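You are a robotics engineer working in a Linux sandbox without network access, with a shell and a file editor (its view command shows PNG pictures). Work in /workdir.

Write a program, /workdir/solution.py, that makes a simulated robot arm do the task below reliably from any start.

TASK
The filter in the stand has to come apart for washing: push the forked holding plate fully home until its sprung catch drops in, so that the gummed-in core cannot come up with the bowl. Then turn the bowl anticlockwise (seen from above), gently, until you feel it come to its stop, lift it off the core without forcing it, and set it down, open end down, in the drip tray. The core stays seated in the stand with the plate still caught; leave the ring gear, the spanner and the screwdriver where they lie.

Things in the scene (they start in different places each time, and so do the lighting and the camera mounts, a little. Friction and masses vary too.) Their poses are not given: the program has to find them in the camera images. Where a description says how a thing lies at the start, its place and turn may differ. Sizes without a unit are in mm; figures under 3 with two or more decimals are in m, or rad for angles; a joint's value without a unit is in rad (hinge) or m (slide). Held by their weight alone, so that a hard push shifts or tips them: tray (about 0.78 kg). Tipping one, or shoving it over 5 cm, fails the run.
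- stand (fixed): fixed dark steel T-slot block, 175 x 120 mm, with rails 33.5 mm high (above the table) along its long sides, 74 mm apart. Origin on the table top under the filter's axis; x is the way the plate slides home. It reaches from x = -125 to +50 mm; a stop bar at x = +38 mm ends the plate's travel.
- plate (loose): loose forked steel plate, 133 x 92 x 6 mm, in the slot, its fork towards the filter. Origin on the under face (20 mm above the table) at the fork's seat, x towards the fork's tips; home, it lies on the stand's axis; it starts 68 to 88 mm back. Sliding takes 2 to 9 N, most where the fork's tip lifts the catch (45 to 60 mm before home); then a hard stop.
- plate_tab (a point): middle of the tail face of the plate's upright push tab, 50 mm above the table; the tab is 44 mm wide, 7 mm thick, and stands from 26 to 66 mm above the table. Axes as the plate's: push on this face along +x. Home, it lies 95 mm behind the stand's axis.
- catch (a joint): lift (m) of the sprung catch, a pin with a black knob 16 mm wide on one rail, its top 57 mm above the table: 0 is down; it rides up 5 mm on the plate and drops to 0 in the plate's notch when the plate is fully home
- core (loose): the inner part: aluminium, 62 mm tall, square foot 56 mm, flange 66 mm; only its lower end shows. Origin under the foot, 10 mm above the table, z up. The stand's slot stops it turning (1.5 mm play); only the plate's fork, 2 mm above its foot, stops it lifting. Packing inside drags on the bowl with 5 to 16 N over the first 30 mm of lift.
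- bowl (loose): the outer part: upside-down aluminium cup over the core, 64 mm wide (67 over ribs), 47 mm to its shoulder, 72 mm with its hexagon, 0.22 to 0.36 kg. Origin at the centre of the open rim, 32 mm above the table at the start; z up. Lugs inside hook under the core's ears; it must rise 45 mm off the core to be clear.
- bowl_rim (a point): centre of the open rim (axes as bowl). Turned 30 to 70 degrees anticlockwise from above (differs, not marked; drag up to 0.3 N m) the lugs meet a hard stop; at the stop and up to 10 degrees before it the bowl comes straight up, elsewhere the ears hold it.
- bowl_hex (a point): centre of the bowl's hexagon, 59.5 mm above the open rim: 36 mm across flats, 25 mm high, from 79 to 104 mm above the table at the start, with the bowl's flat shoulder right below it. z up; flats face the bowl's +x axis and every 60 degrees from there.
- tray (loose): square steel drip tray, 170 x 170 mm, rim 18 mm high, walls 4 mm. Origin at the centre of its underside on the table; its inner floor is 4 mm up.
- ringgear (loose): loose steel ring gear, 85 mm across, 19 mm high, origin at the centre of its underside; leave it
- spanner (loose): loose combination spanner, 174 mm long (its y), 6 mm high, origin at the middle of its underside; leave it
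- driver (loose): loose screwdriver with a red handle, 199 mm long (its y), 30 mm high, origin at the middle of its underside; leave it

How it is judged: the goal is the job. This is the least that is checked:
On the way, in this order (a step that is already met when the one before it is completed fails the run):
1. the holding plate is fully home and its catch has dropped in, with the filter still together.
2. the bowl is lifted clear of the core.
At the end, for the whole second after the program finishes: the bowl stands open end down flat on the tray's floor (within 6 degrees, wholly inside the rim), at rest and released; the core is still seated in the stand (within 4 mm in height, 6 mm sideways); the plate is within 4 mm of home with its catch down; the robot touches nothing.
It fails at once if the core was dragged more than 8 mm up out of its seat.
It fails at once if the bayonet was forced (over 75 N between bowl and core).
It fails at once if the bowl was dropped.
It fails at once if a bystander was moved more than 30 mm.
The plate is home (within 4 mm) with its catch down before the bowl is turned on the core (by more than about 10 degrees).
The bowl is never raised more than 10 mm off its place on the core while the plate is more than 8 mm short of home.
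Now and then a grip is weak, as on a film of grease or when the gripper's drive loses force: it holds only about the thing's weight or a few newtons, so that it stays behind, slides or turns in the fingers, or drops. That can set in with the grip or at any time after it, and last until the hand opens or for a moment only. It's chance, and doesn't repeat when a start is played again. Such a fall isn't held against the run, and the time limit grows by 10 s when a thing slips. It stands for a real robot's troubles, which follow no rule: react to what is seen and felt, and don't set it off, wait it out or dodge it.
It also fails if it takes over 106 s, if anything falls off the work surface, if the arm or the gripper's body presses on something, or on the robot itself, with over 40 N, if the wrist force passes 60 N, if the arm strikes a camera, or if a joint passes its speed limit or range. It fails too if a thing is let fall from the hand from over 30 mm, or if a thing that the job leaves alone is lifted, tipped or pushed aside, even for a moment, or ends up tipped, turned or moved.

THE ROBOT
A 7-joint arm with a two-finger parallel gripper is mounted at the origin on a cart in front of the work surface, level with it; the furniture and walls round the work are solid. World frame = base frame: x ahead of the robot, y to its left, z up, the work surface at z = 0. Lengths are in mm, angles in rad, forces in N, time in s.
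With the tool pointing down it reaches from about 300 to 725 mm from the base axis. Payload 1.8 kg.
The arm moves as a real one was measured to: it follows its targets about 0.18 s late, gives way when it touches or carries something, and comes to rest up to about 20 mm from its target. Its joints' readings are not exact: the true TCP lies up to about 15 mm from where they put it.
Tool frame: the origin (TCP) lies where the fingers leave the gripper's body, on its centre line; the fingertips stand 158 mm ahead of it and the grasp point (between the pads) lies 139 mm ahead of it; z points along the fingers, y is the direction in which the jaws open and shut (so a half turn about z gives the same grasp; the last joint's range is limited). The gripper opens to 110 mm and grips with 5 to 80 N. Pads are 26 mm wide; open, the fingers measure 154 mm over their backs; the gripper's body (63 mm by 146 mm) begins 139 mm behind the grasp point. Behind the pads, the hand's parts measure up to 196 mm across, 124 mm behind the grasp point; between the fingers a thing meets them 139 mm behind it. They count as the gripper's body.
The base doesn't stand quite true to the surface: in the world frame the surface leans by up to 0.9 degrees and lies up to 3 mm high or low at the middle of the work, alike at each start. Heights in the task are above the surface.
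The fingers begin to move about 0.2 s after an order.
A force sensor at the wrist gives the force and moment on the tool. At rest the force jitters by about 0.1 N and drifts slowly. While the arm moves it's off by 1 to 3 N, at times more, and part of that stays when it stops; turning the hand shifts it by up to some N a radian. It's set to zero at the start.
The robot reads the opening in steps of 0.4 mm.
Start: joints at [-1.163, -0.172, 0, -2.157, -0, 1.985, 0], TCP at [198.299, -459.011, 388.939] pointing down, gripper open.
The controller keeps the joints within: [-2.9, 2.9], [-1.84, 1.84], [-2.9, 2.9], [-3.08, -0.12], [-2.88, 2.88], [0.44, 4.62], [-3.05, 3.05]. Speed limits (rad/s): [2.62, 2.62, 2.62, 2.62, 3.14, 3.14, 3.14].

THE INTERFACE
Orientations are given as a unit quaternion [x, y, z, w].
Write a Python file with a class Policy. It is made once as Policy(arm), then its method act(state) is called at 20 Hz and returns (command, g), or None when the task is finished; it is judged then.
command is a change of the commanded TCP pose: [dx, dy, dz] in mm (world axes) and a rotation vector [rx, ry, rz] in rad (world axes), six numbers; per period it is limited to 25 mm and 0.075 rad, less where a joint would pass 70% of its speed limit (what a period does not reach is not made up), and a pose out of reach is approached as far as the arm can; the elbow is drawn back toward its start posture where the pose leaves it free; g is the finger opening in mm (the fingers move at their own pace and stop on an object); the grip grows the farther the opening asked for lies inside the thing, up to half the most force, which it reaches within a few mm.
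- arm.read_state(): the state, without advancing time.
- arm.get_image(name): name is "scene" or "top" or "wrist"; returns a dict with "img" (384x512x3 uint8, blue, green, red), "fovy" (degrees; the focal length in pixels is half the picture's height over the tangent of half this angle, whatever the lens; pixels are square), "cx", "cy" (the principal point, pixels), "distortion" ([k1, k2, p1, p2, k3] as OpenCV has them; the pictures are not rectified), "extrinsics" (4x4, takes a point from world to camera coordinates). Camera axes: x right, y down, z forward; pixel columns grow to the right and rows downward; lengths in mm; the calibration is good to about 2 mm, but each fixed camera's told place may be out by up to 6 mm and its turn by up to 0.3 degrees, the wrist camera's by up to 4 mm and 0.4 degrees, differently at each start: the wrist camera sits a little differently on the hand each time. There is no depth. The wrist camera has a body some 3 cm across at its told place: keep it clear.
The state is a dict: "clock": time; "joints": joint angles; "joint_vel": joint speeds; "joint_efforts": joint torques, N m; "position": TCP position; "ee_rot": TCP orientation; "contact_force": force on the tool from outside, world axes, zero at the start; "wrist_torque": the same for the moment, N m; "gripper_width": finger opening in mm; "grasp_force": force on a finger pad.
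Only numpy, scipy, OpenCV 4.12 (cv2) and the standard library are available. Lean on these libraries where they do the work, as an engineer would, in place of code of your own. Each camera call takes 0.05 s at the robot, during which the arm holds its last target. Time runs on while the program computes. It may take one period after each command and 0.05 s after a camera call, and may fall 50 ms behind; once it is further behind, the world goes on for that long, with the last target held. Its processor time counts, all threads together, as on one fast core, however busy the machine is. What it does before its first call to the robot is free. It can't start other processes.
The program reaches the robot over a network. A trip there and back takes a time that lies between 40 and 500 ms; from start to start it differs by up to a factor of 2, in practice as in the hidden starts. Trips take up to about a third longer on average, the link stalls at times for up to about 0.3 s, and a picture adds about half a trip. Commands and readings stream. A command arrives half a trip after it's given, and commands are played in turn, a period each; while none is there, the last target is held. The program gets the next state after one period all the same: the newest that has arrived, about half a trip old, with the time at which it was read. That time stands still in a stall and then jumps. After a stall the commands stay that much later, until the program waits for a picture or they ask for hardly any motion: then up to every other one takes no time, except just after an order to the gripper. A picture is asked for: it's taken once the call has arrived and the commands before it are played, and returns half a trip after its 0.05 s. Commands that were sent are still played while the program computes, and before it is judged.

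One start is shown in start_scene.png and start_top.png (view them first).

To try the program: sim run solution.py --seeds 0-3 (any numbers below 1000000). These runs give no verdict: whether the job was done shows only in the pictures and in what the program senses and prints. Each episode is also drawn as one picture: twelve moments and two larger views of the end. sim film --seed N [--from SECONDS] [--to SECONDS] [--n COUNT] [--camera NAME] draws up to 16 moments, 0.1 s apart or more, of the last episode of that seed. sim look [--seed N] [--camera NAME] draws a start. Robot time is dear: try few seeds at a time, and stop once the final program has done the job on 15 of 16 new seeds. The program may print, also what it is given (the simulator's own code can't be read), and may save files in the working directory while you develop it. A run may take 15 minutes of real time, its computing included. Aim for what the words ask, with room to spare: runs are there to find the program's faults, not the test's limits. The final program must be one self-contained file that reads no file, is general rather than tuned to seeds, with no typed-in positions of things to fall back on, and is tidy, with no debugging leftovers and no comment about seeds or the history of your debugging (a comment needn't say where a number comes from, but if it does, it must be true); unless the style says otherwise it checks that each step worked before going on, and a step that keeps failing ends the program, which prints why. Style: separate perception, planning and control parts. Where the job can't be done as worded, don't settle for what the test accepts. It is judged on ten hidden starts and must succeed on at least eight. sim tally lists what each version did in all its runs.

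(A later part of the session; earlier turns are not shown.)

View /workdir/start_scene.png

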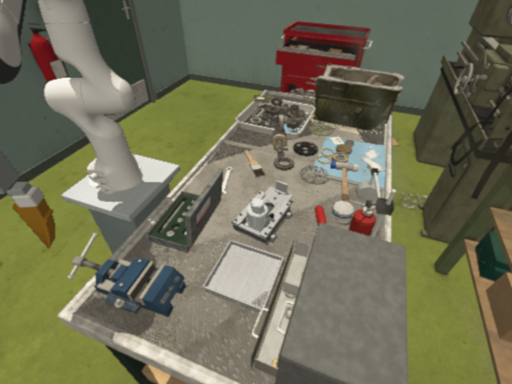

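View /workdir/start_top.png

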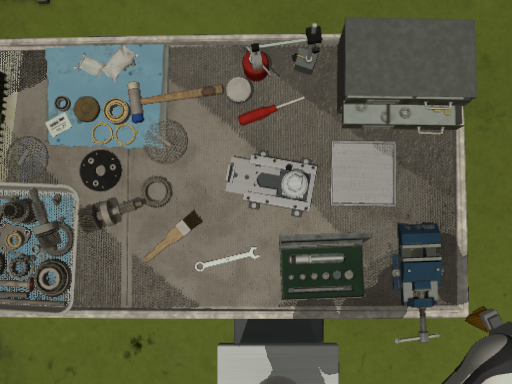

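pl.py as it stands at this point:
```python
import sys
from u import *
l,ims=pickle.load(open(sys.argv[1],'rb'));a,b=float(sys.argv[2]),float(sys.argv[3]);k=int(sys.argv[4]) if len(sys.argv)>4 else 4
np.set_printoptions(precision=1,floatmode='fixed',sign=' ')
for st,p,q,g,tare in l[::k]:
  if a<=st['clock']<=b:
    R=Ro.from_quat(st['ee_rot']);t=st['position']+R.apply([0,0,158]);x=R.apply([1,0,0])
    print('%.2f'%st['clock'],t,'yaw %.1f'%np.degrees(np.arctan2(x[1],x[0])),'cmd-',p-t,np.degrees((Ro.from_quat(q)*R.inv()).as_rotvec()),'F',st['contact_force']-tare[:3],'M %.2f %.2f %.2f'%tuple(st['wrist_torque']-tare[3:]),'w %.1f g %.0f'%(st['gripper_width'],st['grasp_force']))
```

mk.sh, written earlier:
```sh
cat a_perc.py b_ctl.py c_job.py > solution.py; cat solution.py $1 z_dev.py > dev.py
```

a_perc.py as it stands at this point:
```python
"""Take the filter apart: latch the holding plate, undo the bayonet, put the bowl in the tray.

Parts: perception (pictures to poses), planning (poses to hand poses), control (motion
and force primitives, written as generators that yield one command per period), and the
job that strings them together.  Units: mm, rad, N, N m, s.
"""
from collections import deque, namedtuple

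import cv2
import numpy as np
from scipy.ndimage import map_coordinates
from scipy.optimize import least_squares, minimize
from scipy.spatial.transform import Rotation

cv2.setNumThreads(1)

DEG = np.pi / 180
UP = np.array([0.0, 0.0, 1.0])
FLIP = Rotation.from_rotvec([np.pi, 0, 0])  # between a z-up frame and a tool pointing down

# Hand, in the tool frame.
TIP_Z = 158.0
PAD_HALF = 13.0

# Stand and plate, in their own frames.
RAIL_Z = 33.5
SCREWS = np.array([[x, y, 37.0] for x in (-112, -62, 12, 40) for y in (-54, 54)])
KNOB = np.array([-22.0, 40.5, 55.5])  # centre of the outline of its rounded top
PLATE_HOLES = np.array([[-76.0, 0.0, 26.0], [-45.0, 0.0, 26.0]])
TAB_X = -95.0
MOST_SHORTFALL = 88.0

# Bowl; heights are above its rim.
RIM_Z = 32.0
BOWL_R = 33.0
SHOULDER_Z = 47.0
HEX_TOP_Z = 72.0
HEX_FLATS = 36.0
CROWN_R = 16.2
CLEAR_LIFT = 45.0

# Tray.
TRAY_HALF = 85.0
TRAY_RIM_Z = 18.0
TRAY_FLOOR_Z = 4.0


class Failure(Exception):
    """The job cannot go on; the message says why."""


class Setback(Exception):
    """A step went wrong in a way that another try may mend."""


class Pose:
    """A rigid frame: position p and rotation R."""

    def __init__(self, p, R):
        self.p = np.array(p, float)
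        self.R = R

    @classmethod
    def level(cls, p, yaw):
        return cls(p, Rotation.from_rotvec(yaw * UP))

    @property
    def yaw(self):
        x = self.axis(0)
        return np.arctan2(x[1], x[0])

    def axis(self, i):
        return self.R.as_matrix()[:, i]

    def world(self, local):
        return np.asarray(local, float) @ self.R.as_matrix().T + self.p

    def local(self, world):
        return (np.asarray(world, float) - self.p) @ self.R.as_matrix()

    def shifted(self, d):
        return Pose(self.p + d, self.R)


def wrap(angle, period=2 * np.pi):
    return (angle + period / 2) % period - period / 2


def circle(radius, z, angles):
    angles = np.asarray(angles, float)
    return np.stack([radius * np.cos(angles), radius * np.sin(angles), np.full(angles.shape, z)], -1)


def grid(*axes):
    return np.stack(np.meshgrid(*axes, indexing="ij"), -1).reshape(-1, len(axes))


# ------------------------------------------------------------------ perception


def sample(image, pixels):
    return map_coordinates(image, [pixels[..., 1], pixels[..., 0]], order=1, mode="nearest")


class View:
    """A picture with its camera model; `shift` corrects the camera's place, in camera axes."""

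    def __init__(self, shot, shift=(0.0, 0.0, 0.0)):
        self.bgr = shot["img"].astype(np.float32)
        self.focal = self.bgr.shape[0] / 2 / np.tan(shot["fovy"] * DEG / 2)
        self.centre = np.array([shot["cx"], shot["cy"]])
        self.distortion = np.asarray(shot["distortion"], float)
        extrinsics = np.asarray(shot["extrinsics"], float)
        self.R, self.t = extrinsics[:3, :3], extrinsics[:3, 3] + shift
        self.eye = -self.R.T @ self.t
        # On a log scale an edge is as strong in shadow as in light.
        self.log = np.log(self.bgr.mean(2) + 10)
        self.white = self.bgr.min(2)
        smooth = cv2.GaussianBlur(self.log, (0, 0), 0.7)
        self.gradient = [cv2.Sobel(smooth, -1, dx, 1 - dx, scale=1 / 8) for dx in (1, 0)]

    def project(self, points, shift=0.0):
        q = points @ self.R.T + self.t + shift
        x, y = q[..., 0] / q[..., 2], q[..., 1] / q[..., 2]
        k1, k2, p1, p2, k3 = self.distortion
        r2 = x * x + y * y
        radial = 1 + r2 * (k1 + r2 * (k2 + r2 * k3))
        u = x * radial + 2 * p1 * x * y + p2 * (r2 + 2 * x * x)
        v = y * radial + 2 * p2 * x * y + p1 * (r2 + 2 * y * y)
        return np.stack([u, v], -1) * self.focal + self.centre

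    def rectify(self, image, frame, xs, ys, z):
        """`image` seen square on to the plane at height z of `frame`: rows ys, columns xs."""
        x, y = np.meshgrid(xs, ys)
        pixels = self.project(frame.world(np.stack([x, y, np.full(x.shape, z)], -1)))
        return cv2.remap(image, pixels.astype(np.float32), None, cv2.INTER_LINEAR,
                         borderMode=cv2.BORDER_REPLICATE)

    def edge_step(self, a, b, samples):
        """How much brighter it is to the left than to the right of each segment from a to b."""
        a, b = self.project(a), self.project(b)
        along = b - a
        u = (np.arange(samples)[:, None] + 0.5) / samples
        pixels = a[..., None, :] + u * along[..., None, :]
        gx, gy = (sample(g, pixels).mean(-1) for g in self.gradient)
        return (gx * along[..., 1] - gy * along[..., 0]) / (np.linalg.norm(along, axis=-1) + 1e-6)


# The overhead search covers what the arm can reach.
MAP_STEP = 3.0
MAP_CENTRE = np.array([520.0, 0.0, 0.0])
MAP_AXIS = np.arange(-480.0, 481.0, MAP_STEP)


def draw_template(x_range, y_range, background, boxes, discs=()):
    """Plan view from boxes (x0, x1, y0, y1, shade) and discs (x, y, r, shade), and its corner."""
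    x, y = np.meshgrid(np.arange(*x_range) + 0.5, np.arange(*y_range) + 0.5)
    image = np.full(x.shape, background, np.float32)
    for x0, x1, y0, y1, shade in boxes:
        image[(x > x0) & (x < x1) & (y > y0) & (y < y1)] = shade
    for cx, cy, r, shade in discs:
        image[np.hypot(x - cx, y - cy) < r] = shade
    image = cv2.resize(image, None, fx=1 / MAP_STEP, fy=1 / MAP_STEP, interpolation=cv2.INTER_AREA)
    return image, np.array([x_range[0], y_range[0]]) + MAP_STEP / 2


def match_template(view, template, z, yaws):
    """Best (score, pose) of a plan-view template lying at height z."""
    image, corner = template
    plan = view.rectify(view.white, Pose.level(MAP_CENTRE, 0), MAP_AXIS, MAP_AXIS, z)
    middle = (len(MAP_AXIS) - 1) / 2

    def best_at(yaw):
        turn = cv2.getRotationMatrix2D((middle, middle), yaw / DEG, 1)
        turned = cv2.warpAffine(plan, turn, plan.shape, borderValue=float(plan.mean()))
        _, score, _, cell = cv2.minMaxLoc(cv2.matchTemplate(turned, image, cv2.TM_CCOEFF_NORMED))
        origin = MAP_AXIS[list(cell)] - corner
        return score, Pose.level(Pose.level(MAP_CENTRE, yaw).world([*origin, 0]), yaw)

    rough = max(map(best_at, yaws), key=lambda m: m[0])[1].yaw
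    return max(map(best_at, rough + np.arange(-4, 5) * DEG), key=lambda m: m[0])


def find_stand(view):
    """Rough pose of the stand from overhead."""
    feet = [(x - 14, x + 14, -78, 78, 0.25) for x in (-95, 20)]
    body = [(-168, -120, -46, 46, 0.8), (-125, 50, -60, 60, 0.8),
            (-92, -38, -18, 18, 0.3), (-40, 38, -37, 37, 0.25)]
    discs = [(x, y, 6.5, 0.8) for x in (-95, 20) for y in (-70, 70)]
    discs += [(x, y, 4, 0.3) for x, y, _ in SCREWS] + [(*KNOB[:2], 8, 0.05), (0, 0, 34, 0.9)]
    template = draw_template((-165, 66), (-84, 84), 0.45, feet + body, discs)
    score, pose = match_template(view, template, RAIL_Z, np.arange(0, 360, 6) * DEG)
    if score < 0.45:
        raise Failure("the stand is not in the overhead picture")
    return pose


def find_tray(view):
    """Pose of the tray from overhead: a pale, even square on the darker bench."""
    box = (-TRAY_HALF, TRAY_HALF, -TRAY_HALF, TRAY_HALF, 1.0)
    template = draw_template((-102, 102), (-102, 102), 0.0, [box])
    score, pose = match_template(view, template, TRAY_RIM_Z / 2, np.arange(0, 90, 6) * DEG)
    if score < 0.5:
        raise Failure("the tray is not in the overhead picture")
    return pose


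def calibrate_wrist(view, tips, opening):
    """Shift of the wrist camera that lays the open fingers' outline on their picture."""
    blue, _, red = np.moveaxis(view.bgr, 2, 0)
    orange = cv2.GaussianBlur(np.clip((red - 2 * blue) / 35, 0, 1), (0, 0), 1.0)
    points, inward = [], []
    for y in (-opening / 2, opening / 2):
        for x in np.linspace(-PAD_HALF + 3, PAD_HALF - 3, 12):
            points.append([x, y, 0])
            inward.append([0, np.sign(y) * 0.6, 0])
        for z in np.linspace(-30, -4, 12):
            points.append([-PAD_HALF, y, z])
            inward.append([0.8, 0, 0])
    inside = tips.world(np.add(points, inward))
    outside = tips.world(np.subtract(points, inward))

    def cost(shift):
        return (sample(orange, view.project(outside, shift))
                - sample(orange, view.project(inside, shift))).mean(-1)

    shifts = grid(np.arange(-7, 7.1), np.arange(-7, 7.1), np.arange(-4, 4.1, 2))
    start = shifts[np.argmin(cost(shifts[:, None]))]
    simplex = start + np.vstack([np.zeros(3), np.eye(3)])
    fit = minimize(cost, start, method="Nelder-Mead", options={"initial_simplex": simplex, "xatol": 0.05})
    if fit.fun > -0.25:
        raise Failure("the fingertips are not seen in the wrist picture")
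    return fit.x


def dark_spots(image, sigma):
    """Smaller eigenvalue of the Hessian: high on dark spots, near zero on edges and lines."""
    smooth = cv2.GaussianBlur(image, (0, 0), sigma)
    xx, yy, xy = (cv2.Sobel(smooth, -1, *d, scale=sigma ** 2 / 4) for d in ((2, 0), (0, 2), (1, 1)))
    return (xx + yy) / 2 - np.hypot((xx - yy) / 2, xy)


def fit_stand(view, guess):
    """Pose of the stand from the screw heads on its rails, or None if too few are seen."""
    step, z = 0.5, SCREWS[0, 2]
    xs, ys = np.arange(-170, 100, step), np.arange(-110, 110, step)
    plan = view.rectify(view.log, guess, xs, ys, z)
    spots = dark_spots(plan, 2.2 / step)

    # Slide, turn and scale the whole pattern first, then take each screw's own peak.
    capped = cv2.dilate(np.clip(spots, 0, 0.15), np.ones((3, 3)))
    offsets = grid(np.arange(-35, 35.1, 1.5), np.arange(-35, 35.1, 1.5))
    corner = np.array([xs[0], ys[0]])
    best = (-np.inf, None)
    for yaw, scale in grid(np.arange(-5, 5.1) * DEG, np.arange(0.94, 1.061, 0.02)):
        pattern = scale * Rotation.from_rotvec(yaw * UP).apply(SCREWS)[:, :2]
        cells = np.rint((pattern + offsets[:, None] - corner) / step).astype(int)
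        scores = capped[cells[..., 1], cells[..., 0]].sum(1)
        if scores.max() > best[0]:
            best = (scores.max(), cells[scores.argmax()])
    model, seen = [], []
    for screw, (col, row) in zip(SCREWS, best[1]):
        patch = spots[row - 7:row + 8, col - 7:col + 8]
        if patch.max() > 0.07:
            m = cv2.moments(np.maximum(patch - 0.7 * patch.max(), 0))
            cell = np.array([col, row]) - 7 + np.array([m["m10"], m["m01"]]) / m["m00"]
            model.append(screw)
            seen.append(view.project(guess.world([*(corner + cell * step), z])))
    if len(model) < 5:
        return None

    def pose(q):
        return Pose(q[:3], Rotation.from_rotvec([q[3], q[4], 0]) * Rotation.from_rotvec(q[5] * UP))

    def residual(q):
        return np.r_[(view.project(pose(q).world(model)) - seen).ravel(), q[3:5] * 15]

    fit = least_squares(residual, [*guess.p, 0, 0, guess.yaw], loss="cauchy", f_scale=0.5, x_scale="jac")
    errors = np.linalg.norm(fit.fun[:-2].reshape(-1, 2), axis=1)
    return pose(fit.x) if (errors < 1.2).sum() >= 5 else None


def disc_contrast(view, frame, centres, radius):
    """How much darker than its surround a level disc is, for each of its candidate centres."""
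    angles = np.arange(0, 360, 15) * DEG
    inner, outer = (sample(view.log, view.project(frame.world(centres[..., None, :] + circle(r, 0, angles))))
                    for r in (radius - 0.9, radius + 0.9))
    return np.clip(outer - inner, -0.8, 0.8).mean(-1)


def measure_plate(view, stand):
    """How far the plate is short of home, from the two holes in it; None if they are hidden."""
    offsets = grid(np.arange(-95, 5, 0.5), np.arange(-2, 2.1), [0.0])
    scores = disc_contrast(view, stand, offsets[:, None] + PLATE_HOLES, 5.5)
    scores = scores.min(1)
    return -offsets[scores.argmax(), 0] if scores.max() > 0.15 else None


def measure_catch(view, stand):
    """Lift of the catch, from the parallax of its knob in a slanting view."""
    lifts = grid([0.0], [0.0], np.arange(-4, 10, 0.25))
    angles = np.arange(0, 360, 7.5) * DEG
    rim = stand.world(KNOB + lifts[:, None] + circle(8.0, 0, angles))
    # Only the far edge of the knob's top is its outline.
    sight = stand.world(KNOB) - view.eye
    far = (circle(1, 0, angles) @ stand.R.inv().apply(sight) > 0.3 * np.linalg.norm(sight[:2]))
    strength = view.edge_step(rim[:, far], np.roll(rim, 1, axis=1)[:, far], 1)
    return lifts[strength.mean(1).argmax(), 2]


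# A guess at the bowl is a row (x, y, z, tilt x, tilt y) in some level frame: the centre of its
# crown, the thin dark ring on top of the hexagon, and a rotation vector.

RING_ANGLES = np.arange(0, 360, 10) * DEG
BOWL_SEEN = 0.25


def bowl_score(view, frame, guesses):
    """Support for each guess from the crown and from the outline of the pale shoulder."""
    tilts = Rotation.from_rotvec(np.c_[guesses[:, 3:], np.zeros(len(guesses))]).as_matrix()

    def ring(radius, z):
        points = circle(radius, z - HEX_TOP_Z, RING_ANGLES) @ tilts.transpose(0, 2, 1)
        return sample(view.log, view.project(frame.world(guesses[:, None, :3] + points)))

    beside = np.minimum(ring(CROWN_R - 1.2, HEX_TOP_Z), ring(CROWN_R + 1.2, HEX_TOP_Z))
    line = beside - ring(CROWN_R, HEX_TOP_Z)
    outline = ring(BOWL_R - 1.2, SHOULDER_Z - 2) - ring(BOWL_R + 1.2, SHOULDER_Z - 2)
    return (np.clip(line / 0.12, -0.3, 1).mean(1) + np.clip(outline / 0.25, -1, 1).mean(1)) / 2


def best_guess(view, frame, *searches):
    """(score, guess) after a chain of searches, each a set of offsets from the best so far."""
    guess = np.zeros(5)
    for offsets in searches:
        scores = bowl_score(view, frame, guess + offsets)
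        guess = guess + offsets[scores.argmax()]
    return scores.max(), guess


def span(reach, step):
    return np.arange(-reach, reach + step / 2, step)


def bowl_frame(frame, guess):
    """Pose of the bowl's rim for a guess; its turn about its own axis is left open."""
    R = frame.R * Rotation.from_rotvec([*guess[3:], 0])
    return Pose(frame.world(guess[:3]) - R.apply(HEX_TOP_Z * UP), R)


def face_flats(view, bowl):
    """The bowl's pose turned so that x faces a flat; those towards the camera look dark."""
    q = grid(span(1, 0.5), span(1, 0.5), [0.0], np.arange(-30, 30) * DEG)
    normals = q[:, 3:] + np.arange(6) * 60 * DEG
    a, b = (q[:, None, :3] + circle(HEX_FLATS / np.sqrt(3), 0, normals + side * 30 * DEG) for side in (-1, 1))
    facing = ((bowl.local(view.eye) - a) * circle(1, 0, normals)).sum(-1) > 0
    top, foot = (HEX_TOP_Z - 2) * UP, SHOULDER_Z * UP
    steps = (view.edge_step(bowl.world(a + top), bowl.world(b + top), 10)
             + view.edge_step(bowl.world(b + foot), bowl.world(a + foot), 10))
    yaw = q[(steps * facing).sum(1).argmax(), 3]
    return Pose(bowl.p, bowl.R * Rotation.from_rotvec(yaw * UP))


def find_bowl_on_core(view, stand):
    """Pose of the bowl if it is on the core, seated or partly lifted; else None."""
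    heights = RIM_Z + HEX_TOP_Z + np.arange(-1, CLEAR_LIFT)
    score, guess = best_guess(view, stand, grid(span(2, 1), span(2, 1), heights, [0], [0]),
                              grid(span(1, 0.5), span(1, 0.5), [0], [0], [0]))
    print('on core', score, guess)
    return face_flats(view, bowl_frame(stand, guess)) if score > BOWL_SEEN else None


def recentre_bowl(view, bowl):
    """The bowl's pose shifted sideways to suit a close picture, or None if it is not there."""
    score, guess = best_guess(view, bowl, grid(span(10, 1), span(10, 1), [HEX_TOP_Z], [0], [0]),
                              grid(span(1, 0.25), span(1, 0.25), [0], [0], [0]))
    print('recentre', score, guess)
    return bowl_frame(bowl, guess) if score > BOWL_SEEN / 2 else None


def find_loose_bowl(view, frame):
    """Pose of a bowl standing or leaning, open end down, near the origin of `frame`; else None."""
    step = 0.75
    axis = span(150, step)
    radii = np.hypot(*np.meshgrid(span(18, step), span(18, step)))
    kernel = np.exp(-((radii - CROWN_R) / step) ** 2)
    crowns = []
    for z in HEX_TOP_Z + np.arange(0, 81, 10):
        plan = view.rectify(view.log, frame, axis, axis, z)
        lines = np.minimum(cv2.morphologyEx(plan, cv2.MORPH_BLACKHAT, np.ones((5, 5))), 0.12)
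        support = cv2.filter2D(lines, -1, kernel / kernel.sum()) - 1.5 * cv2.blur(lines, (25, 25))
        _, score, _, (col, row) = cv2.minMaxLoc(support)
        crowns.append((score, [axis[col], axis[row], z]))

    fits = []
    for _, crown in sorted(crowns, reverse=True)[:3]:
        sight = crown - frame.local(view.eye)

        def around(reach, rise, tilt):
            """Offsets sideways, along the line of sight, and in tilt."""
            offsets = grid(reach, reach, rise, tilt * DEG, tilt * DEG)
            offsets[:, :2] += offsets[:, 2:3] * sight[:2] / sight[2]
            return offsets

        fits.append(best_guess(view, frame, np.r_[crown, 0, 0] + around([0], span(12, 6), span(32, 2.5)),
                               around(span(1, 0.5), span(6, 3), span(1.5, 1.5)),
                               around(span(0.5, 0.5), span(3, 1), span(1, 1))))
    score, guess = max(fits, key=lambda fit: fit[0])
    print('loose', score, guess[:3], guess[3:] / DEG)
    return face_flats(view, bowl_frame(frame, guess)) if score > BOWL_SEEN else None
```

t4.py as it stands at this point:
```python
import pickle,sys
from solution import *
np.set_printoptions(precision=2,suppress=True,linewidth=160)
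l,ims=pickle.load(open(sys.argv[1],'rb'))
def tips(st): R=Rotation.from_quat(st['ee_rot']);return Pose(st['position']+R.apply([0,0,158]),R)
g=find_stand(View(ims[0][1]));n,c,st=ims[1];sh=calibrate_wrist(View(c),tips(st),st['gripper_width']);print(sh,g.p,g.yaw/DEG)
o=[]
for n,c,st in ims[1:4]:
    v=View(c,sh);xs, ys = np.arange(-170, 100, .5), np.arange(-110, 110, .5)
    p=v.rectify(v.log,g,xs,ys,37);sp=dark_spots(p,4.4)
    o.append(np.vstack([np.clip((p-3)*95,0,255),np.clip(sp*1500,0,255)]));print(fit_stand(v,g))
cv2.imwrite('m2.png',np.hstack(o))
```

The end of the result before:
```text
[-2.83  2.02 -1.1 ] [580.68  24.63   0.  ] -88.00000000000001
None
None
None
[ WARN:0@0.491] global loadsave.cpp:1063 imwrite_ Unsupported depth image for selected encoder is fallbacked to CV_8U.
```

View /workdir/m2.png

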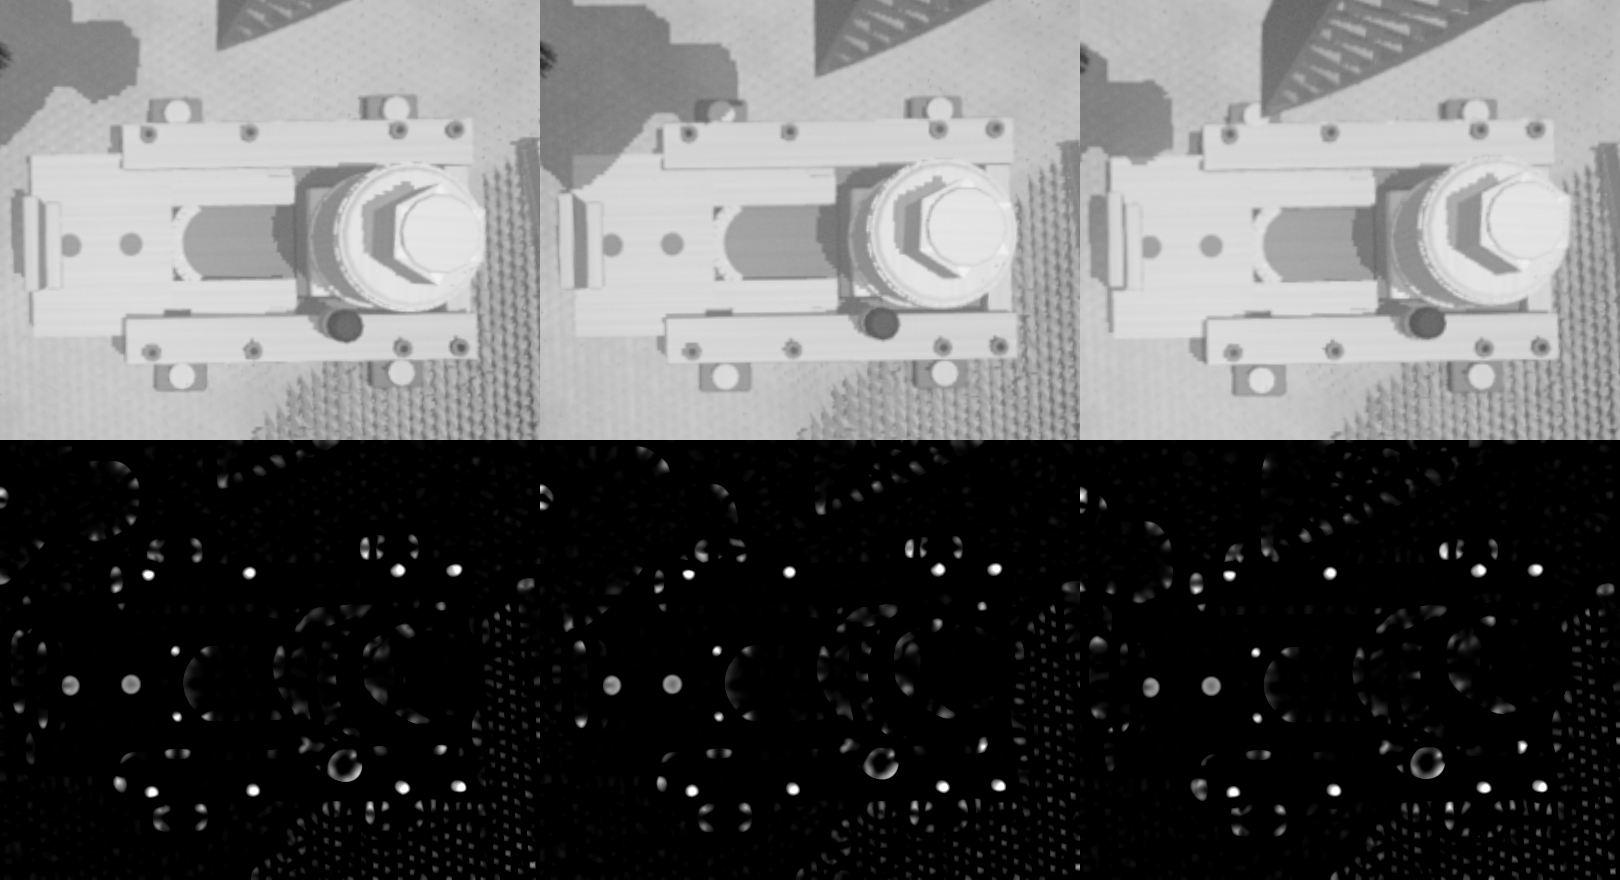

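```bash
cd /workdir; python3 - <<'E'
s=open('a_perc.py').read()
s=s.replace('''    fit = least_squares(residual, [*guess.p, 0, 0, guess.yaw], loss="cauchy", f_scale=0.5, x_scale="jac")
''','''    units = [1, 1, 1, 0.01, 0.01, 0.01]
    fit = least_squares(residual, [*guess.p, 0, 0, guess.yaw], x_scale=units)
    fit = least_squares(residual, fit.x, x_scale=units, loss="cauchy", f_scale=0.7)
''')
open('a_perc.py','w').write(s)
E
sh mk.sh; sed -i 's/print(fit_stand(v,g))/s=fit_stand(v,g);print(s.p,s.R.as_euler("xyz",degrees=True),measure_plate(v,s),measure_catch(v,s),find_bowl_on_core(v,s).yaw\/DEG)/' t4.py; python3 t4.py d/r89879.pk 2>&1 | grep -v WARN;  sim run dev.py --seeds 1
```

```text
[-2.83  2.02 -1.1 ] [580.68  24.63   0.  ] -88.00000000000001
on core 0.52600175 [  2.   0. 103.   0.   0.]
[591.28   7.64   4.64] [  0.42  -0.62 -88.93] 76.5 -0.75 -85.93259419299683
on core 0.5813646 [  1.    0.5 104.    0.    0. ]
[591.04   7.43   4.17] [  0.56  -0.48 -88.94] 76.5 -1.25 -86.93548311814558
on core 0.53403795 [  2.   0. 103.   0.   0.]
[591.75   7.32   4.67] [  0.64  -0.51 -88.96] 76.5 -0.5 -85.9637649361675
seed 1: ran (56.27 s, 0.88 s of it while the program computed)
  peaks (forces smoothed over 0.04 s; joint_speed as a share of its limit): {'wrist_N': 20.09, 'joint_speed': 0.46}
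  printed:
    stand [-2.82  2.05 -1.11] [591.3    7.64   4.62] [  0.42  -0.63 -88.93] 0.41666666666666674
      4.6 s  plate 76.5 mm from home, catch -0.8 mm up
    stand [-2.82  2.05 -1.11] [591.42   7.64   4.47] [  0.65  -0.53 -88.95] 0.4444666666666668
     19.6 s  plate -0.0 mm from home, catch -1.0 mm up
    on core 0.55066246 [  2.   0. 103.   0.   0.]
    recentre 0.464387 [-2.   -1.75 72.    0.    0.  ]
    grip 26.1083 (array([ 2.  , -0.19,  0.45]), array([-0.,  0., -0.])) 33.642 [ 0.14  0.06  0.03 -0.01  0.05  0.02]
     39.7 s  stop felt after 66 degrees, at 0.76 N m
     44.1 s  bowl lifted clear
    down 49.55 (array([-2.32, -0.47,  4.07]), array([-0.01,  0.01,  0.  ])) [-1.84  0.42 10.1   0.22  0.87  0.02]
    loose 0.6649815 [-0.36 -3.93 68.  ] [-0.5 -1.5]
    in tray frame [-1.24 -5.12 -4.13]
     54.4 s  done: the bowl stands in the tray
    d/r89879.pk
seed 1 drawn, picture: /workdir/pics/film_6_1.png
1 run
```

```bash
cd /workdir; python3 pl.py d/r89879.pk 22 28 6; python3 pl.py d/r89879.pk 28 37 14;python3 pl.py d/r89879.pk 37 52 4
```

View /workdir/pics/film_6_1.png

```text
22.42 [ 589.4    6.0  117.4] yaw 3.6 cmd- [ 0.2  1.9  5.9] [ 0.8 -0.9  0.6] F [-0.0 -0.0 -0.2] M 0.01 -0.00 0.02 w 57.8 g 0
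22.71 [ 590.0    6.7  117.6] yaw 3.6 cmd- [-1.1  2.2  7.5] [ 0.9 -1.0  0.7] F [-0.1 -0.0 -0.2] M -0.02 -0.00 -0.01 w 57.8 g 0
23.02 [ 590.8    7.5  119.8] yaw 3.7 cmd- [-3.0  2.0 -0.9] [ 0.9 -0.9  0.8] F [-0.1  0.2 -0.1] M -0.01 0.00 0.02 w 57.8 g 0
23.32 [ 591.5    8.0  119.8] yaw 3.8 cmd- [ -5.3   1.9 -11.5] [ 1.0 -0.7  0.8] F [ 0.0  0.0  0.4] M -0.00 0.01 0.01 w 57.8 g 0
23.62 [ 588.4    8.0  111.3] yaw 3.9 cmd- [ -3.0   2.1 -11.9] [ 1.0 -0.6  0.7] F [ 0.1 -0.2 -0.1] M -0.01 0.06 -0.00 w 57.8 g 0
23.92 [ 585.0    7.9  103.3] yaw 4.0 cmd- [  1.6   2.4 -10.3] [ 1.1 -0.5  0.6] F [-0.2 -0.3 -0.2] M -0.02 0.05 -0.00 w 57.8 g 0
24.23 [ 584.7    8.0   96.9] yaw 4.1 cmd- [ 3.9  2.5 -8.2] [ 1.1 -0.4  0.6] F [-0.3  0.2  0.1] M -0.03 0.05 0.00 w 57.8 g 0
24.48 [ 585.6    8.2   92.0] yaw 4.1 cmd- [ 4.8  2.4 -5.8] [ 1.1 -0.4  0.5] F [ 0.3  0.1 -0.3] M -0.01 0.04 0.01 w 57.8 g 0
24.82 [ 586.2    8.2   88.0] yaw 4.1 cmd- [ 5.7  2.4 -3.6] [ 1.0 -0.4  0.5] F [-0.0  0.1 -0.2] M -0.02 0.03 -0.01 w 57.8 g 0
25.12 [ 586.6    8.3   85.9] yaw 4.1 cmd- [ 5.4  2.3 -1.5] [ 1.0 -0.4  0.6] F [ 0.3  0.1 -0.0] M -0.02 0.04 0.00 w 57.8 g 0
25.43 [ 586.6    8.3   85.0] yaw 4.1 cmd- [ 5.3  2.3 -0.5] [ 1.0 -0.5  0.6] F [ 0.0  0.2  0.1] M -0.03 0.04 -0.01 w 57.8 g 0
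25.73 [ 586.6    8.4   85.0] yaw 4.1 cmd- [ 5.3  2.2 -0.6] [ 0.9 -0.5  0.6] F [ 0.2  0.2  0.0] M -0.02 0.00 0.02 w 57.8 g 0
26.00 [ 586.6    8.4   85.0] yaw 4.1 cmd- [ 5.3  2.2 -0.5] [ 0.9 -0.5  0.5] F [ 0.1  0.1  0.1] M 0.01 0.05 0.01 w 33.6 g 40
26.32 [ 586.6    8.4   85.0] yaw 4.1 cmd- [ 5.3  2.2 -0.5] [ 0.9 -0.4  3.5] F [ 0.2  0.0  0.1] M -0.02 0.07 0.02 w 33.6 g 40
26.62 [ 586.6    8.4   85.0] yaw 6.0 cmd- [ 5.3  2.2 -0.5] [ 0.8 -0.3  5.3] F [-0.1 -0.0 -0.1] M -0.09 0.02 -0.03 w 33.6 g 40
26.80 [ 586.6    8.3   85.0] yaw 7.9 cmd- [ 5.3  2.3 -0.5] [ 0.8 -0.3  6.9] F [-0.2  0.1  0.4] M 0.02 -0.01 -0.21 w 33.6 g 40
27.23 [ 586.6    8.2   84.9] yaw 11.5 cmd- [ 5.3  2.4 -0.5] [ 0.7 -0.2  6.9] F [ 0.1  0.2 -0.3] M -0.11 -0.03 -0.48 w 33.6 g 40
27.52 [ 586.6    8.0   84.9] yaw 15.0 cmd- [ 5.3  2.5 -0.5] [ 0.6 -0.2  7.0] F [-0.5  0.0  0.5] M -0.21 0.05 -0.33 w 33.6 g 40
27.82 [ 586.6    7.9   84.9] yaw 18.6 cmd- [ 5.3  2.7 -0.5] [ 0.6 -0.1  5.9] F [-0.6  0.5  0.5] M -0.28 0.00 -0.34 w 33.6 g 40
28.02 [ 586.6    8.0   84.9] yaw 20.9 cmd- [ 5.3  2.6 -0.5] [ 0.6 -0.1  3.8] F [-0.8  0.6  0.6] M -0.35 0.16 -0.42 w 33.6 g 40
28.73 [ 587.0    7.8   84.9] yaw 24.3 cmd- [ 4.9  2.8 -0.5] [ 0.6 -0.0  3.6] F [-2.4  0.6  1.6] M -0.32 0.58 -0.50 w 33.6 g 40
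29.43 [ 587.1    8.2   84.9] yaw 27.3 cmd- [ 4.4  2.5 -0.5] [ 0.6  0.0  3.5] F [-1.4  0.7  0.8] M -0.45 0.20 -0.33 w 33.6 g 40
30.12 [ 587.2    7.6   84.9] yaw 30.3 cmd- [ 4.3  3.1 -0.5] [ 0.6  0.1  3.7] F [-2.2  0.4  1.3] M -0.48 0.38 -0.45 w 33.6 g 40
30.82 [ 587.2    7.5   84.9] yaw 33.6 cmd- [ 4.1  3.3 -0.5] [ 0.5  0.1  3.5] F [-1.6  0.3  0.8] M -0.51 0.22 -0.33 w 33.6 g 40
31.52 [ 587.2    7.5   84.9] yaw 36.6 cmd- [ 4.0  3.3 -0.5] [ 0.5  0.2  3.6] F [-1.7  0.6  0.5] M -0.53 0.18 -0.42 w 33.6 g 40
32.22 [ 587.3    7.6   84.9] yaw 39.5 cmd- [ 3.5  3.4 -0.4] [ 0.5  0.2  3.6] F [-1.1  0.4 -0.2] M -0.54 -0.19 -0.35 w 33.6 g 40
32.91 [ 587.4    7.8   84.9] yaw 42.5 cmd- [ 2.7  3.3 -0.4] [ 0.5  0.3  3.6] F [-3.1  1.3  2.5] M -0.33 0.57 -0.38 w 33.6 g 40
33.62 [ 587.4    7.6   84.9] yaw 45.8 cmd- [ 1.8  3.7 -0.4] [ 0.4  0.4  3.5] F [-2.1  1.2  1.2] M -0.44 0.10 -0.22 w 33.6 g 40
34.33 [ 587.4    7.4   84.9] yaw 49.0 cmd- [ 1.1  4.0 -0.4] [ 0.4  0.4  3.6] F [-2.8  0.1  1.9] M -0.67 0.36 -0.41 w 33.6 g 40
35.02 [ 587.5    7.4   84.9] yaw 52.3 cmd- [ 0.8  4.0 -0.4] [ 0.4  0.5  3.6] F [-2.5  0.2  1.4] M -0.54 0.16 -0.23 w 33.6 g 40
35.72 [ 587.7    7.4   84.9] yaw 54.9 cmd- [ 0.2  4.2 -0.4] [ 0.4  0.5  3.7] F [-3.3  1.4  2.3] M -0.36 0.42 -0.47 w 33.6 g 40
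36.42 [ 587.7    7.6   84.9] yaw 58.2 cmd- [-0.4  4.1 -0.4] [ 0.3  0.6  3.5] F [-1.4  0.8  0.6] M -0.43 -0.16 -0.23 w 33.6 g 40
37.00 [ 587.6    7.5   84.8] yaw 60.9 cmd- [-0.5  4.3 -0.4] [ 0.3  0.6  3.6] F [-1.1  0.5  0.4] M -0.57 -0.40 -0.33 w 33.6 g 40
37.21 [ 587.6    7.4   84.8] yaw 61.7 cmd- [-0.7  4.3 -0.4] [ 0.3  0.6  3.6] F [-2.9 -0.1  2.0] M -0.86 0.30 -0.29 w 33.6 g 40
37.41 [ 587.7    7.4   84.8] yaw 62.7 cmd- [-0.8  4.4 -0.4] [ 0.3  0.6  3.5] F [-1.7  0.6  0.9] M -0.76 -0.16 -0.22 w 33.6 g 40
37.61 [ 587.7    7.4   84.9] yaw 63.4 cmd- [-0.8  4.4 -0.4] [ 0.3  0.7  3.6] F [-1.5  0.5  0.5] M -0.76 -0.25 -0.40 w 33.6 g 40
37.81 [ 587.7    7.2   84.8] yaw 64.3 cmd- [-0.8  4.5 -0.4] [ 0.3  0.7  3.6] F [-1.0  1.2  0.2] M -0.49 -0.47 -0.32 w 33.6 g 40
38.02 [ 587.7    7.2   84.9] yaw 65.2 cmd- [-0.8  4.6 -0.4] [ 0.3  0.7  3.6] F [-1.7  0.3  0.6] M -0.83 -0.26 -0.39 w 33.6 g 40
38.23 [ 587.8    7.2   84.9] yaw 66.2 cmd- [-0.9  4.5 -0.4] [ 0.2  0.7  3.5] F [-0.9 -0.0  0.1] M -0.93 -0.37 -0.32 w 33.6 g 40
38.42 [ 587.8    7.1   84.9] yaw 66.8 cmd- [-0.9  4.7 -0.4] [ 0.2  0.7  3.6] F [-1.6 -0.0  0.6] M -0.82 -0.20 -0.44 w 33.6 g 40
38.62 [ 587.9    7.2   84.9] yaw 67.7 cmd- [-1.0  4.6 -0.4] [ 0.2  0.7  3.5] F [-2.1  0.3  1.1] M -0.74 -0.07 -0.36 w 33.6 g 40
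38.82 [ 587.9    7.1   84.9] yaw 68.3 cmd- [-1.0  4.6 -0.4] [ 0.2  0.7  3.7] F [-2.1 -0.1  1.5] M -0.93 -0.10 -0.53 w 33.6 g 40
38.92 [ 587.9    6.9   84.9] yaw 68.5 cmd- [-1.1  4.8 -0.4] [ 0.2  0.7  3.7] F [-2.7  0.1  1.1] M -0.79 0.01 -0.41 w 33.6 g 40
39.21 [ 588.0    6.9   84.9] yaw 69.4 cmd- [-1.4  4.8 -0.4] [ 0.2  0.8  3.5] F [-1.4  0.3  0.3] M -0.89 -0.46 -0.66 w 33.6 g 40
39.42 [ 588.0    6.9   84.9] yaw 69.6 cmd- [-1.4  4.8 -0.4] [ 0.2  0.8  3.8] F [-1.4  0.2  0.2] M -0.86 -0.47 -0.70 w 34.0 g 40
39.62 [ 588.0    6.9   84.9] yaw 69.7 cmd- [-1.4  4.8 -0.4] [ 0.2  0.8  3.8] F [-1.3 -0.0  0.4] M -0.93 -0.45 -0.75 w 34.0 g 40
39.83 [ 588.0    6.9   84.9] yaw 70.2 cmd- [-1.4  4.8 -0.4] [ 0.3  0.7 -0.3] F [-1.5  0.2  0.1] M -0.92 -0.51 -0.87 w 34.0 g 40
40.02 [ 588.0    6.9   84.9] yaw 70.5 cmd- [-1.4  4.8 -0.4] [ 0.4  0.7 -5.4] F [-3.4 -0.4  1.4] M -0.97 0.13 -0.72 w 34.0 g 40
40.20 [ 588.0    6.9   84.9] yaw 70.7 cmd- [-1.4  4.9 -0.4] [ 0.4  0.7 -5.9] F [-3.7 -0.0  1.8] M -0.92 0.22 -0.79 w 34.0 g 40
40.42 [ 588.0    6.7   84.9] yaw 69.3 cmd- [-1.4  5.0 -0.4] [ 0.3  0.7 -4.5] F [-3.7  0.9  1.6] M -0.63 0.43 -0.08 w 33.6 g 40
40.62 [ 588.0    6.9   84.9] yaw 66.8 cmd- [-1.3  4.8 -0.4] [ 0.2  0.7 -2.0] F [-2.8  1.3  0.5] M -0.43 0.13 0.05 w 33.6 g 40
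40.81 [ 588.0    7.2   84.9] yaw 66.2 cmd- [-1.3  4.6 -0.4] [ 0.1  0.6 -1.4] F [-2.9  1.5  0.6] M -0.46 0.10 0.08 w 33.6 g 40
41.01 [ 588.0    7.2   84.9] yaw 66.1 cmd- [-1.5  4.7  4.1] [ 0.1  0.6 -1.3] F [-2.7  1.5  0.7] M -0.48 0.11 0.04 w 33.6 g 40
41.23 [ 588.0    7.2   84.9] yaw 66.1 cmd- [-1.8  4.8 10.1] [ 0.1  0.6 -1.3] F [-2.8  1.4  0.7] M -0.48 0.10 0.05 w 33.6 g 40
41.42 [ 588.0    7.2   84.9] yaw 66.1 cmd- [-2.1  5.0 16.0] [ 0.1  0.6 -1.3] F [-2.9  1.4 -0.4] M -0.49 0.10 0.04 w 33.6 g 40
41.62 [ 587.8    7.4   85.0] yaw 66.0 cmd- [-2.1  4.9 21.9] [ 0.1  0.6 -1.2] F [-2.3  1.8 -4.3] M -0.40 -0.21 0.00 w 33.6 g 40
41.83 [ 587.0    7.5   85.2] yaw 65.9 cmd- [-1.4  4.9 27.7] [ 0.1  0.4 -1.0] F [-1.3  1.3 -7.4] M -0.45 -0.56 -0.07 w 33.6 g 40
42.02 [ 587.0    7.7   86.0] yaw 65.9 cmd- [-1.5  4.7 33.0] [ 0.1  0.2 -0.9] F [-1.4  1.5 -8.5] M -0.59 -0.63 -0.08 w 33.6 g 40
42.23 [ 587.2    7.8   88.4] yaw 65.9 cmd- [-1.8  4.7 36.5] [ 0.1 -0.1 -0.9] F [ -1.4   1.4 -10.1] M -0.60 -0.69 -0.06 w 33.6 g 40
42.42 [ 587.2    8.2   89.1] yaw 65.8 cmd- [-1.8  4.4 41.8] [ 0.1 -0.3 -0.8] F [  0.3   1.5 -14.8] M -0.68 -1.13 -0.13 w 33.6 g 40
42.62 [ 587.1    8.0   89.7] yaw 65.8 cmd- [-1.8  4.6 47.2] [ 0.1 -0.5 -0.7] F [ -0.6   1.8 -14.1] M -0.43 -0.95 -0.15 w 33.6 g 40
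42.81 [ 587.0    8.0   91.5] yaw 65.8 cmd- [-1.8  4.7 51.5] [ 0.1 -0.8 -0.6] F [ -0.3   0.7 -15.7] M -0.69 -1.04 -0.16 w 33.6 g 40
43.02 [ 587.1    8.0   93.5] yaw 65.8 cmd- [-2.0  4.7 55.4] [ 0.1 -1.1 -0.6] F [ -0.3   0.8 -18.5] M -0.84 -1.16 -0.13 w 33.6 g 40
43.23 [ 587.1    7.9   98.2] yaw 65.8 cmd- [-2.0  4.8 56.7] [ 0.1 -1.4 -0.5] F [ -0.9   0.9 -18.7] M -0.88 -0.99 -0.04 w 33.6 g 40
43.42 [ 587.1    7.9  104.4] yaw 65.8 cmd- [-2.1  4.9 56.5] [ 0.1 -1.5 -0.4] F [ -0.4   0.6 -17.5] M -0.82 -1.02 -0.04 w 33.6 g 40
43.62 [ 587.1    7.9  110.7] yaw 65.8 cmd- [-2.2  5.0 56.2] [ 0.1 -1.4 -0.4] F [ -0.0   0.8 -17.9] M -0.79 -0.97 -0.03 w 33.6 g 40
43.83 [ 587.3    8.2  120.0] yaw 65.8 cmd- [-2.5  4.8 53.0] [ 0.1 -1.4 -0.3] F [-2.6  1.0 -5.7] M -0.82 0.30 0.04 w 33.6 g 40
44.02 [ 589.8   10.5  149.2] yaw 66.0 cmd- [-5.3  2.7 29.0] [ 0.1 -0.3 -0.5] F [-2.2  2.9 -1.7] M -0.07 0.06 0.02 w 33.6 g 40
44.23 [ 588.4   11.3  162.5] yaw 66.1 cmd- [-3.0 -4.8 16.4] [ 0.1  0.3 -0.6] F [-3.4  2.2 -2.7] M -0.12 0.15 0.03 w 33.6 g 40
44.42 [ 587.1   11.3  163.8] yaw 66.1 cmd- [  2.4 -33.1  15.1] [ 0.0  0.4 -0.5] F [-3.1  2.5 -3.6] M -0.12 0.15 0.02 w 33.6 g 40
44.60 [ 586.7   10.0  164.4] yaw 66.0 cmd- [  9.2 -75.4  14.5] [-0.0  0.6 -0.2] F [-2.9  3.4 -3.6] M 0.03 0.15 0.04 w 33.6 g 40
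44.83 [587.2 -11.0 167.3] yaw 65.4 cmd- [  15.7 -102.4   11.7] [ 0.1  0.9  0.5] F [-2.4  3.5 -4.1] M 0.14 0.16 0.02 w 33.6 g 40
45.00 [589.1 -48.6 170.6] yaw 65.4 cmd- [  19.6 -105.5    8.3] [ 0.2  1.0  0.6] F [-2.7  2.6 -4.5] M -0.02 0.15 0.02 w 33.6 g 40
45.23 [ 594.6 -106.2  171.6] yaw 65.4 cmd- [ 17.6 -71.1   6.3] [ 0.2  0.8  0.7] F [-2.9  1.1 -4.0] M -0.18 0.13 0.03 w 33.6 g 40
45.42 [ 600.3 -149.5  170.4] yaw 65.4 cmd- [ 12.2 -30.8 -14.2] [ 0.3  0.4  0.7] F [-3.4  1.2 -2.7] M -0.25 0.09 0.02 w 33.6 g 40
45.62 [ 605.8 -176.3  168.4] yaw 65.4 cmd- [  6.7  -4.0 -47.1] [ 0.4  0.2  0.7] F [-2.8  0.6 -2.4] M -0.28 0.05 0.02 w 33.6 g 40
45.81 [ 605.0 -181.5  157.4] yaw 65.4 cmd- [  7.6   1.1 -57.8] [ 0.2 -0.6  0.7] F [-3.4  1.8 -2.6] M -0.13 0.07 0.02 w 33.6 g 40
46.02 [ 606.8 -179.7  127.8] yaw 65.5 cmd- [  5.7  -0.7 -29.1] [ 0.1 -1.2  0.6] F [-2.2  1.8 -3.3] M -0.12 -0.07 0.02 w 33.6 g 40
46.18 [ 607.0 -178.9   99.4] yaw 65.6 cmd- [ 5.6 -1.4 -0.8] [ 0.1 -1.6  0.5] F [-2.7  2.4 -5.4] M -0.10 -0.07 0.00 w 33.6 g 40
46.42 [ 606.1 -178.9   86.4] yaw 65.6 cmd- [ 6.4 -1.4 12.2] [-0.0 -1.9  0.5] F [-2.7  2.6 -3.2] M -0.13 -0.08 0.00 w 33.6 g 40
46.62 [ 606.9 -179.0   86.5] yaw 65.6 cmd- [ 6.1 -1.4 11.0] [-0.1 -1.8  0.6] F [-0.0 -0.2 -0.1] M 0.01 0.01 -0.01 w 33.6 g 40
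46.83 [ 607.1 -178.5   86.5] yaw 65.6 cmd- [ 7.5 -2.4  6.7] [-0.2 -2.1  0.7] F [ 0.2  0.0 -0.2] M 0.01 0.01 -0.01 w 33.6 g 40
47.02 [ 607.8 -178.1   86.5] yaw 65.6 cmd- [ 8.4 -3.4  2.2] [-0.4 -2.4  0.8] F [-0.3  0.1  0.0] M 0.00 0.05 0.01 w 33.6 g 40
47.23 [ 610.3 -178.5   86.8] yaw 65.6 cmd- [ 6.9 -3.6 -2.5] [-0.4 -2.2  0.9] F [-0.2  0.1  0.2] M -0.01 0.02 -0.00 w 33.6 g 40
47.42 [ 611.5 -178.8   84.6] yaw 65.6 cmd- [ 6.2 -3.9 -4.7] [-0.4 -2.0  0.9] F [ 0.1 -0.3  0.1] M -0.01 0.07 0.01 w 33.6 g 40
47.62 [ 611.8 -179.0   80.5] yaw 65.7 cmd- [ 6.3 -4.3 -5.0] [-0.5 -1.8  0.9] F [ 0.1 -0.1 -0.0] M 0.00 0.11 -0.01 w 33.6 g 40
47.82 [ 612.3 -179.4   75.8] yaw 65.8 cmd- [ 6.0 -4.3 -4.7] [-0.5 -1.7  0.9] F [ 0.2 -0.1 -0.0] M 0.01 0.11 -0.00 w 33.6 g 40
48.00 [ 612.7 -179.8   71.6] yaw 65.8 cmd- [ 5.6 -4.3 -4.9] [-0.6 -1.6  0.9] F [ 0.2  0.1  0.4] M -0.00 0.12 0.00 w 33.6 g 40
48.22 [ 613.0 -179.9   66.9] yaw 65.9 cmd- [ 5.2 -4.3 -4.6] [-0.7 -1.5  0.9] F [ 0.7  0.2 -0.3] M -0.02 0.11 -0.01 w 33.6 g 40
48.42 [ 613.1 -179.9   62.4] yaw 65.9 cmd- [ 4.9 -4.4 -4.4] [-0.7 -1.4  0.9] F [-0.3  0.2 -0.2] M 0.01 0.13 0.01 w 33.6 g 40
48.61 [ 613.1 -179.8   58.3] yaw 66.0 cmd- [ 4.7 -4.7 -4.8] [-0.8 -1.4  0.9] F [-0.3 -0.2 -0.1] M -0.01 0.12 -0.01 w 33.6 g 40
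48.78 [ 613.2 -179.6   54.9] yaw 66.0 cmd- [ 4.4 -5.2 -5.8] [-0.9 -1.3  0.9] F [-0.7 -0.1  3.9] M -0.18 0.46 -0.02 w 33.6 g 40
49.02 [ 614.0 -179.6   54.8] yaw 66.0 cmd- [  3.0  -5.4 -10.1] [-0.9 -1.1  0.9] F [-0.8  0.2  4.7] M 0.09 0.45 -0.01 w 33.6 g 40
49.22 [ 614.6 -179.8   54.7] yaw 66.0 cmd- [  2.3  -5.4 -11.0] [-0.9 -1.0  1.0] F [-1.3  0.4  7.7] M 0.16 0.67 0.01 w 33.6 g 40
49.41 [ 614.8 -179.8   54.6] yaw 66.0 cmd- [  2.1  -5.3 -10.9] [-1.0 -0.9  1.0] F [-2.1  0.6 10.2] M 0.24 0.92 0.03 w 33.6 g 40
49.62 [ 614.9 -179.9   54.5] yaw 65.9 cmd- [ 1.5 -4.0 -8.2] [-0.7 -0.7  0.7] F [-2.0  0.4 10.3] M 0.21 0.88 0.02 w 33.6 g 40
49.82 [ 615.0 -179.9   54.5] yaw 65.9 cmd- [-0.1  0.0  0.0] [-0.0  0.0  0.0] F [-1.9  0.4 10.1] M 0.20 0.86 0.02 w 33.6 g 40
50.02 [ 615.0 -179.8   54.5] yaw 65.9 cmd- [-0.1 -0.0  0.0] [-0.1  0.0  0.0] F [-1.7 -0.1  9.8] M 0.00 0.82 0.04 w 33.6 g 40
50.22 [ 615.1 -179.8   54.6] yaw 65.9 cmd- [-0.2 -0.0 -0.0] [-0.1  0.1  0.0] F [-1.0 -0.6  7.7] M -0.16 0.55 0.04 w 33.6 g 40
50.40 [ 615.1 -179.8   54.6] yaw 65.9 cmd- [-0.2 -0.1 -0.0] [-0.1  0.1  0.1] F [-0.9 -0.7  7.7] M -0.23 0.51 0.04 w 33.6 g 40
50.58 [ 615.1 -179.8   54.6] yaw 65.9 cmd- [-0.2 -0.1 -0.0] [-0.2  0.1  0.1] F [-0.9 -0.8  7.5] M -0.25 0.46 0.04 w 33.6 g 40
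50.82 [ 615.2 -178.8   54.3] yaw 65.9 cmd- [-0.3 -1.0  0.3] [-0.2  0.1  0.0] F [-0.2 -0.0  3.4] M 0.04 0.18 0.01 w 55.6 g 0
51.02 [ 615.6 -177.5   54.3] yaw 66.0 cmd- [-0.7 -2.3  0.3] [-0.3  0.1 -0.1] F [-0.0  0.2  3.5] M 0.02 0.15 0.01 w 57.8 g 0
51.23 [ 615.6 -177.6   54.3] yaw 66.0 cmd- [-0.8 -2.4 12.7] [-0.3  0.1 -0.1] F [-0.2 -0.1 -0.2] M -0.01 0.01 -0.03 w 57.8 g 0
51.41 [ 615.5 -177.7   54.3] yaw 66.0 cmd- [-0.9 -2.5 29.4] [-0.3  0.1 -0.1] F [-0.1 -0.1 -0.2] M -0.02 0.00 -0.00 w 57.8 g 0
51.62 [ 617.6 -178.3   58.3] yaw 66.0 cmd- [-3.0 -1.9 34.9] [-0.3  0.3 -0.1] F [-0.2 -0.2 -0.9] M -0.02 0.02 -0.01 w 57.8 g 0
51.81 [ 619.5 -178.8   72.3] yaw 66.0 cmd- [-4.9 -1.4 54.2] [-0.3  0.5 -0.1] F [ 0.0  0.1 -0.0] M -0.03 -0.01 -0.02 w 57.8 g 0
```

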